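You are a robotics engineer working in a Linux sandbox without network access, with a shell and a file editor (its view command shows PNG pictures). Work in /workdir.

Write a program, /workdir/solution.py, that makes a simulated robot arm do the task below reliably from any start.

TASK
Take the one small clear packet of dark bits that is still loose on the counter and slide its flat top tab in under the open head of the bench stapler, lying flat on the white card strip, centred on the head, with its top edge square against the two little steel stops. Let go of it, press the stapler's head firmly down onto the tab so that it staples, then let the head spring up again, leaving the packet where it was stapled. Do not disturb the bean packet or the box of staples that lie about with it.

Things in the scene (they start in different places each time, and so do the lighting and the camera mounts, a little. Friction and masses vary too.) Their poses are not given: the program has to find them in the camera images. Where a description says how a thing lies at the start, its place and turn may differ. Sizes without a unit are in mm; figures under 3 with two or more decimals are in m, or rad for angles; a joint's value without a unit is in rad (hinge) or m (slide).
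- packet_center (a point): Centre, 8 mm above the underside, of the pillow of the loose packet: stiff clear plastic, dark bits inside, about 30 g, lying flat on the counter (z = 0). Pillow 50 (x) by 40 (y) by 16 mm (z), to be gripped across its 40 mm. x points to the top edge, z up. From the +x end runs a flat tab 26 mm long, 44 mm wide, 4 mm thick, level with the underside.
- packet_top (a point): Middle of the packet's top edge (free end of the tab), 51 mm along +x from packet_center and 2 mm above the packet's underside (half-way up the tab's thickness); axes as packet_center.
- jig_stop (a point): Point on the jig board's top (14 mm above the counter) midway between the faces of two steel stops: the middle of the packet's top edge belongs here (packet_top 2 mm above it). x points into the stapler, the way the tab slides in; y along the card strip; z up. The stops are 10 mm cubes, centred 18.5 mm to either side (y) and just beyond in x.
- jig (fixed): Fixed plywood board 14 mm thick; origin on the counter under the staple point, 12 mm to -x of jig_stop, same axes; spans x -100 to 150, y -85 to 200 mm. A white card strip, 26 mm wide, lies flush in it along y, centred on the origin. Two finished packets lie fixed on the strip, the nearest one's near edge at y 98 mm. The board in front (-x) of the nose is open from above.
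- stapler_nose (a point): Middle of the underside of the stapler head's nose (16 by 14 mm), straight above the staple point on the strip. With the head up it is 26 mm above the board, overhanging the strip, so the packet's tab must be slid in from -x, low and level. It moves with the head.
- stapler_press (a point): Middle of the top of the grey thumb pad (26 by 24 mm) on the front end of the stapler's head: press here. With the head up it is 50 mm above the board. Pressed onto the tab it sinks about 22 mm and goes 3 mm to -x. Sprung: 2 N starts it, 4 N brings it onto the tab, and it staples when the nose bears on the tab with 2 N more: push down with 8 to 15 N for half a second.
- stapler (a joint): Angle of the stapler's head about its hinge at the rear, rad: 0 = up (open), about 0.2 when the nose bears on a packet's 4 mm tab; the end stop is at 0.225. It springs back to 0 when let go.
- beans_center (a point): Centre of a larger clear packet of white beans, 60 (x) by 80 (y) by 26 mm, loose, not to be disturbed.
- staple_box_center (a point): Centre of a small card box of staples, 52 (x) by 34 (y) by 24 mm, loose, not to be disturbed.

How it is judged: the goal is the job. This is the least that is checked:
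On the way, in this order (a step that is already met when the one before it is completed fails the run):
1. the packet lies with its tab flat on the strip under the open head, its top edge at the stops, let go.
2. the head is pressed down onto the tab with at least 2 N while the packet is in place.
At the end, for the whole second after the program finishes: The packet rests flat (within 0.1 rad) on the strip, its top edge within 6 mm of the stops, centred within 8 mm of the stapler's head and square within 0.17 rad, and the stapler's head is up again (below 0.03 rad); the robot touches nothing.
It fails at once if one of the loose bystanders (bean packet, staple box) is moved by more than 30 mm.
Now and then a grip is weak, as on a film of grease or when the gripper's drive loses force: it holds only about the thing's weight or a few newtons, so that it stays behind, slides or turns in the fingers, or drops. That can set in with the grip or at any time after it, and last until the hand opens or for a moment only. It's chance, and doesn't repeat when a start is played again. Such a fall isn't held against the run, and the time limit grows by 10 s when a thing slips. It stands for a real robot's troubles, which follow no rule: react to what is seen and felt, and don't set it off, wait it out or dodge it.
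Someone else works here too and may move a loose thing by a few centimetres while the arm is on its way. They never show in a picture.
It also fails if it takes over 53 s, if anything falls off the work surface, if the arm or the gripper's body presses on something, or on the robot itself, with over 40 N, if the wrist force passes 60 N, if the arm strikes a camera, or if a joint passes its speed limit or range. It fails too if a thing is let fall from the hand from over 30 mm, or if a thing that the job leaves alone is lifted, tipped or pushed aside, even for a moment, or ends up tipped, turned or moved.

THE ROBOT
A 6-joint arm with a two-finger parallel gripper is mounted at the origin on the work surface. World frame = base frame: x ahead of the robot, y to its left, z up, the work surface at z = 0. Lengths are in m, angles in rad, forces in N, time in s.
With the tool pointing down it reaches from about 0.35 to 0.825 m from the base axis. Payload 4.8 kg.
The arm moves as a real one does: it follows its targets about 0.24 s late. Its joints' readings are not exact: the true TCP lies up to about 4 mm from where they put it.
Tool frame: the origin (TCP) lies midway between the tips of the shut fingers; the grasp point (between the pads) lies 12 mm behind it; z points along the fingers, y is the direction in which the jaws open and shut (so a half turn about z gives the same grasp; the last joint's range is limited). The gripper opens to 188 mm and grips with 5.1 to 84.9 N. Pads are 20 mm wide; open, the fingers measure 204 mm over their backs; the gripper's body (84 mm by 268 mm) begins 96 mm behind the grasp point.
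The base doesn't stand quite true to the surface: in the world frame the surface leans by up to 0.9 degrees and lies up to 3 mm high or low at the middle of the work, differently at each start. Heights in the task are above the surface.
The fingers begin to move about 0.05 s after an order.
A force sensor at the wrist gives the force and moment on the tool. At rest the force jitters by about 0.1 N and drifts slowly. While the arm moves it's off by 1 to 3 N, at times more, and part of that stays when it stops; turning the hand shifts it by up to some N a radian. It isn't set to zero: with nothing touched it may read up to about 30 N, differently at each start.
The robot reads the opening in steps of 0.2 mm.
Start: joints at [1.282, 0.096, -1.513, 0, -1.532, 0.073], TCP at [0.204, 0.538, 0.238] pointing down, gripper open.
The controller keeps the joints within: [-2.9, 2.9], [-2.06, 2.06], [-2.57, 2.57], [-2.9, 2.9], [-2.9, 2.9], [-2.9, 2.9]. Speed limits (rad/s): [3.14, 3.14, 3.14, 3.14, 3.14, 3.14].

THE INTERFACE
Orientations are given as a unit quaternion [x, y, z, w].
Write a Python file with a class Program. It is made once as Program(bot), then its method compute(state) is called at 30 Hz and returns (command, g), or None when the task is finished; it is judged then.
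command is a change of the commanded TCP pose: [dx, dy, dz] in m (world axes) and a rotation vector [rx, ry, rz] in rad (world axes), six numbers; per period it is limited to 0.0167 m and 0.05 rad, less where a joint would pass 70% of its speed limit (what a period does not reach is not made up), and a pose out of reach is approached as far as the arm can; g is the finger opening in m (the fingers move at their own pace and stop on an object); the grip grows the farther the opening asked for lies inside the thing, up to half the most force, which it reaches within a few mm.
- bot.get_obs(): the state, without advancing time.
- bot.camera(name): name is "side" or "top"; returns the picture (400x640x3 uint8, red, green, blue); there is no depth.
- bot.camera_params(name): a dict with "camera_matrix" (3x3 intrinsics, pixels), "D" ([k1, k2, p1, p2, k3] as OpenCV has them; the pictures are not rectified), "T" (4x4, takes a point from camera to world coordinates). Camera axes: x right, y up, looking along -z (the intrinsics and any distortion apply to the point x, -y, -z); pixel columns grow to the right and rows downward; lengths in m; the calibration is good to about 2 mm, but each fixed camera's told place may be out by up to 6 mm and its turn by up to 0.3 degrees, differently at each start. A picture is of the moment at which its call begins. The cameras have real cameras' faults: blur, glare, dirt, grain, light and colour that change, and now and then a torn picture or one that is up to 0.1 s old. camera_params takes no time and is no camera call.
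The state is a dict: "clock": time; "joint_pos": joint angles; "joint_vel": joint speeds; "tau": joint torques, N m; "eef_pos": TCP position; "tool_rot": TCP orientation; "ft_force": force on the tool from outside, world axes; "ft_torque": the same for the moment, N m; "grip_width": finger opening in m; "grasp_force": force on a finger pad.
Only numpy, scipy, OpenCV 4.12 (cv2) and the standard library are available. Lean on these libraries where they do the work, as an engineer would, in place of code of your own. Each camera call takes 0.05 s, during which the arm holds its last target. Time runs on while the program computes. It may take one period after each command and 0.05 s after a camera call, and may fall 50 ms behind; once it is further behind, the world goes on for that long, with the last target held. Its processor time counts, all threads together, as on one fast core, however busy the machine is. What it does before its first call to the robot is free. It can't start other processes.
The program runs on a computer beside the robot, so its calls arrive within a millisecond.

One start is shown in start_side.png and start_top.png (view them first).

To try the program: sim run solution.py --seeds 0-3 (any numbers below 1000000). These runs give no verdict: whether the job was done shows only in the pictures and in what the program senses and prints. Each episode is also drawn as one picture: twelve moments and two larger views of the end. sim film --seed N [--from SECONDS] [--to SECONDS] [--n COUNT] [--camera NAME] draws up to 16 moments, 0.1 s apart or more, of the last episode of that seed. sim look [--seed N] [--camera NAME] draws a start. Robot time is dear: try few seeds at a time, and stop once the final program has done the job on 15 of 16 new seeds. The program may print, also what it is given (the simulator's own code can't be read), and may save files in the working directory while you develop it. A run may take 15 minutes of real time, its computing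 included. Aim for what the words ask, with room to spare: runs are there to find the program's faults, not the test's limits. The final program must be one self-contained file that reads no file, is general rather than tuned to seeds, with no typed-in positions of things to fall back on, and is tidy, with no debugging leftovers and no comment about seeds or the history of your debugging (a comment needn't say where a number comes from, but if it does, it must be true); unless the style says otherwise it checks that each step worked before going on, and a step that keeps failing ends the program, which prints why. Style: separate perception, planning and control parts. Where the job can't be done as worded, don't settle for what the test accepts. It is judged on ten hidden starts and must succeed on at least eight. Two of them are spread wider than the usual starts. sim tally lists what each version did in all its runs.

View /workdir/start_side.png

View /workdir/start_top.png

```bash
cd /workdir; ls -la; sim --help; nproc; python3 -c "import cv2,scipy,numpy;print(cv2.__version__,scipy.__version__,numpy.__version__)"; pip list 2>/dev/null
```

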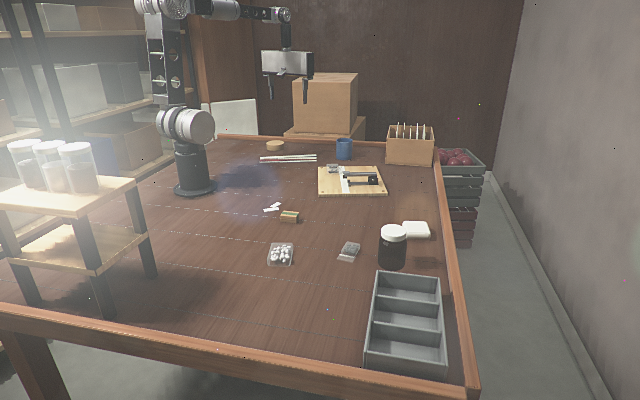

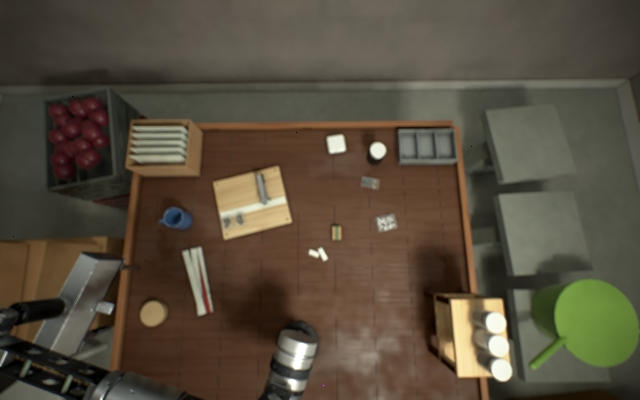

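```text
total 632
drwxr-xr-x  3 agent agent   4096 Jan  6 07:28 .
drwxr-xr-x 23 root  root    4096 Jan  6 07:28 ..
drwxr-xr-x  2 agent agent   4096 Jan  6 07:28 pics
-rw-r--r--  1 agent agent 366644 Jan  1  1970 start_side.png
-rw-r--r--  1 agent agent 262839 Jan  1  1970 start_top.png
usage: sim [-h] {run,look,film,tally} ...

positional arguments:
  {run,look,film,tally}

options:
  -h, --help            show this help message and exit
4
4.12.0 1.16.1 2.3.5
```

```bash
cd /workdir; for c in run look film tally; do sim $c --help; done; ls pics; python3 -c "
import cv2
for n,(x0,y0,x1,y1) in dict(side=(250,140,450,280),top=(200,130,420,270)).items():
    im=cv2.imread(f'start_{n}.png')[y0:y1,x0:x1]
    cv2.imwrite(f'/tmp/z_{n}.png',cv2.resize(im,None,fx=6,fy=6,interpolation=cv2.INTER_CUBIC))
"
```

View /tmp/z_side.png

View /tmp/z_top.png

```text
usage: sim run [-h] [--seeds SEEDS] [--film] program

positional arguments:
  program

options:
  -h, --help     show this help message and exit
  --seeds SEEDS
  --film
usage: sim look [-h] [--seed SEED] [--camera CAMERA]

options:
  -h, --help       show this help message and exit
  --seed SEED
  --camera CAMERA
usage: sim film [-h] [--seed SEED] [--from START] [--to STOP] [--n N]
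                [--camera CAMERA]

options:
  -h, --help       show this help message and exit
  --seed SEED
  --from START
  --to STOP
  --n N
  --camera CAMERA
usage: sim tally [-h] [program]

positional arguments:
  program

options:
  -h, --help  show this help message and exit
```

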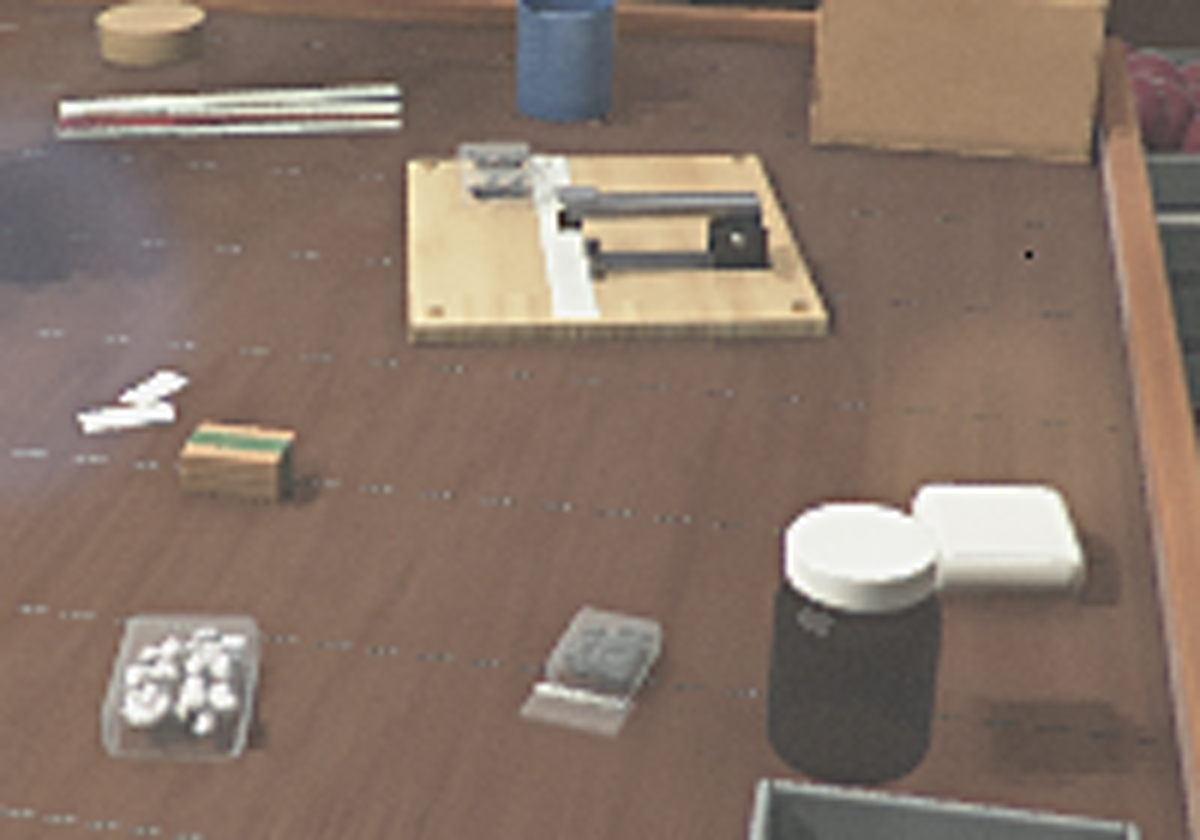

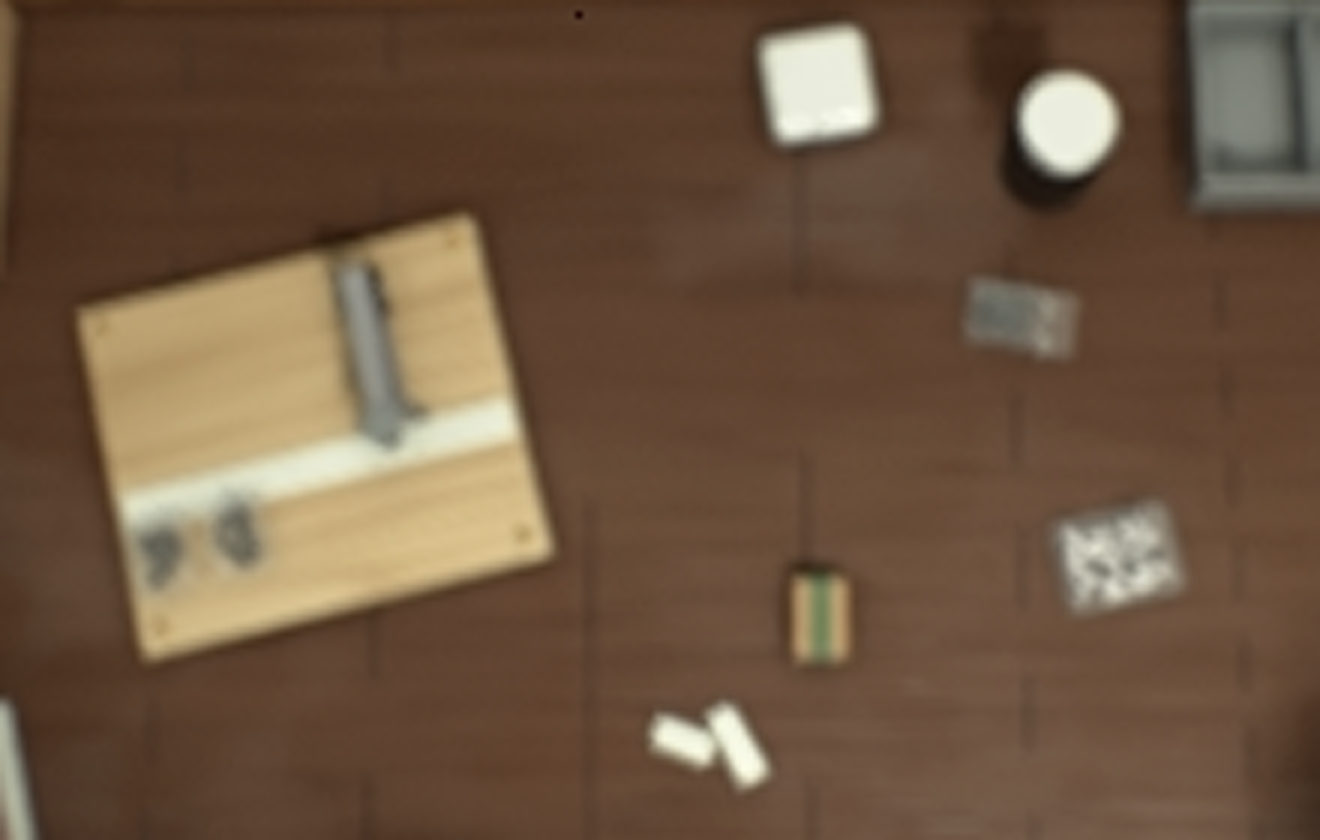

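```bash
cd /workdir; mkdir -p data dev; cat > dev/grab.py <<'E'
import numpy as np, time, os, pickle
class Program:
    def __init__(s,bot): s.bot=bot
    def compute(s,st):
        b=s.bot
        d={'state':st}
        for n in('top','side'):
            d[n+'_p']=b.camera_params(n)
            d[n]=[b.camera(n) for _ in range(5)]
        k=len(os.listdir('/workdir/data'))
        pickle.dump(d,open('/workdir/data/g%d.pkl'%time.time_ns(),'wb'))
        print(st, d['top_p'], d['side_p'], os.getcwd())
        return None
E
time sim run dev/grab.py --seeds 0-0; ls data pics; time sim look --seed 1
```

```text
seed 0: ran (1.8 s)
  peaks (forces smoothed over 0.04 s; joint_speed as a share of its limit): {'wrist_N': 0.05, 'joint_speed': 0.0}
  printed:
    {'clock': 0.0, 'joint_pos': array([ 1.28173611,  0.10129821, -1.51324637,  0.00463507, -1.52802642,
            0.07324956]), 'joint_vel': array([ 1.60714916e-03, -6.44778980e-04, -1.65786668e-03, -7.34194220e-04,
           -1.53510656e-03,  9.78609413e-06]), 'tau': array([-4.00604203e-02, -2.29009405e+01,  2.57160684e+01, -1.22831088e+00,
           -7.41766683e-02,  2.70842619e-03]), 'eef_pos': array([0.20238602, 0.53958517, 0.23532742]), 'tool_rot': array([ 0.82298689,  0.56805543, -0.0018325 , -0.00149738]), 'ft_force': array([  8.33280686,  16.18368972, -27.11839847]), 'ft_torque': array([ 0.39924086, -0.49978119, -0.17474481]), 'grasp_force': 0.0, 'grip_width': 0.18821200000000002} {'camera_matrix': array([[291.12222222,   0.        , 322.73333333],
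           [  0.        , 291.12222222, 202.82222222],
           [  0.        ,   0.        ,   1.        ]]), 'D': array([0., 0., 0., 0., 0.]), 'T': array([[-0.02609957,  0.97915574, -0.20142701,  0.29748889],
           [-0.99960412, -0.02768078, -0.00503683, -0.12415777],
           [-0.0105075 ,  0.20121581,  0.97949058,  1.18903491],
           [ 0.        ,  0.        ,  0.        ,  1.        ]])} {'camera_matrix': array([[366.35,   0.  , 321.98],
           [  0.  , 366.46, 193.03],
           [  0.  ,   0.  ,   1.  ]]), 'D': array([-0.0326 ,  0.03686, -0.00016, -0.00024, -0.01284]), 'T': array([[ 0.97758611, -0.09507747,  0.1878448 ,  0.74343006],
           [ 0.2102565 ,  0.39493326, -0.89432652, -1.13455729],
           [ 0.01084414,  0.91377677,  0.40607193,  0.5340534 ],
           [ 0.        ,  0.        ,  0.        ,  1.        ]])} /workdir
1 run
data:
g1799220738652088718.pkl

pics:
picture: /workdir/pics/look_1.png

real	0m10.655s
user	0m0.042s
sys	0m0.020s

real	0m3.779s
user	0m0.058s
sys	0m0.004s
```

View /workdir/pics/look_1.png

```bash
cd /workdir; sed -i 's/        print(st.*//; s/range(5)/range(4)/' dev/grab.py; time sim run dev/grab.py --seeds 1-23 | tail -5; ls data pics; sim tally
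```

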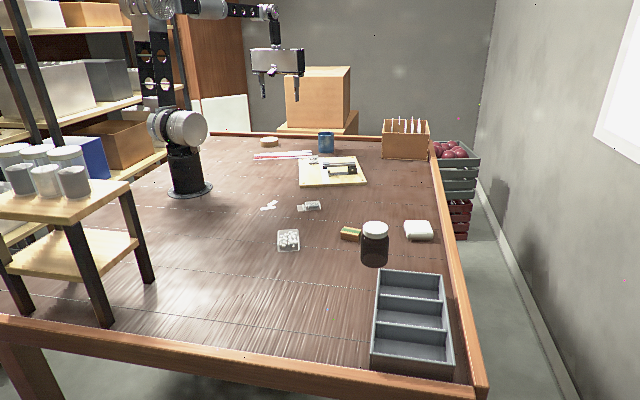

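```text
seed 22: ran (1.7 s)
  peaks (forces smoothed over 0.04 s; joint_speed as a share of its limit): {'wrist_N': 0.02, 'joint_speed': 0.0}
seed 23: ran (1.7 s)
  peaks (forces smoothed over 0.04 s; joint_speed as a share of its limit): {'wrist_N': 0.02, 'joint_speed': 0.0}
23 run
data:
g1799220738652088718.pkl
g1799220759879368773.pkl
g1799220761045459363.pkl
g1799220761254750391.pkl
g1799220763373355055.pkl
g1799220772754064996.pkl
g1799220773354202410.pkl
g1799220773380225368.pkl
g1799220775619774965.pkl
g1799220786047552583.pkl
g1799220788348780616.pkl
g1799220789753476372.pkl
g1799220791189265247.pkl
g1799220800989395773.pkl
g1799220803788889606.pkl
g1799220805085699088.pkl
g1799220806314299375.pkl
g1799220816560207785.pkl
g1799220819111052322.pkl
g1799220822018672959.pkl
g1799220822275644404.pkl
g1799220831131995596.pkl
g1799220832729432911.pkl
g1799220833692250973.pkl

pics:
look_1.png
version 1, dev/grab.py: 1 runs, on seeds 0; peak wrist force 0 N, highest fall 0 mm, largest shift of a thing to be left alone 0 mm
version 2, dev/grab.py: 23 runs, on seeds 1-23; peak wrist force 0 N, highest fall 0 mm, largest shift of a thing to be left alone 0 mm
The program as it stands hasn't run.

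real	1m25.907s
user	0m0.040s
sys	0m0.034s
```

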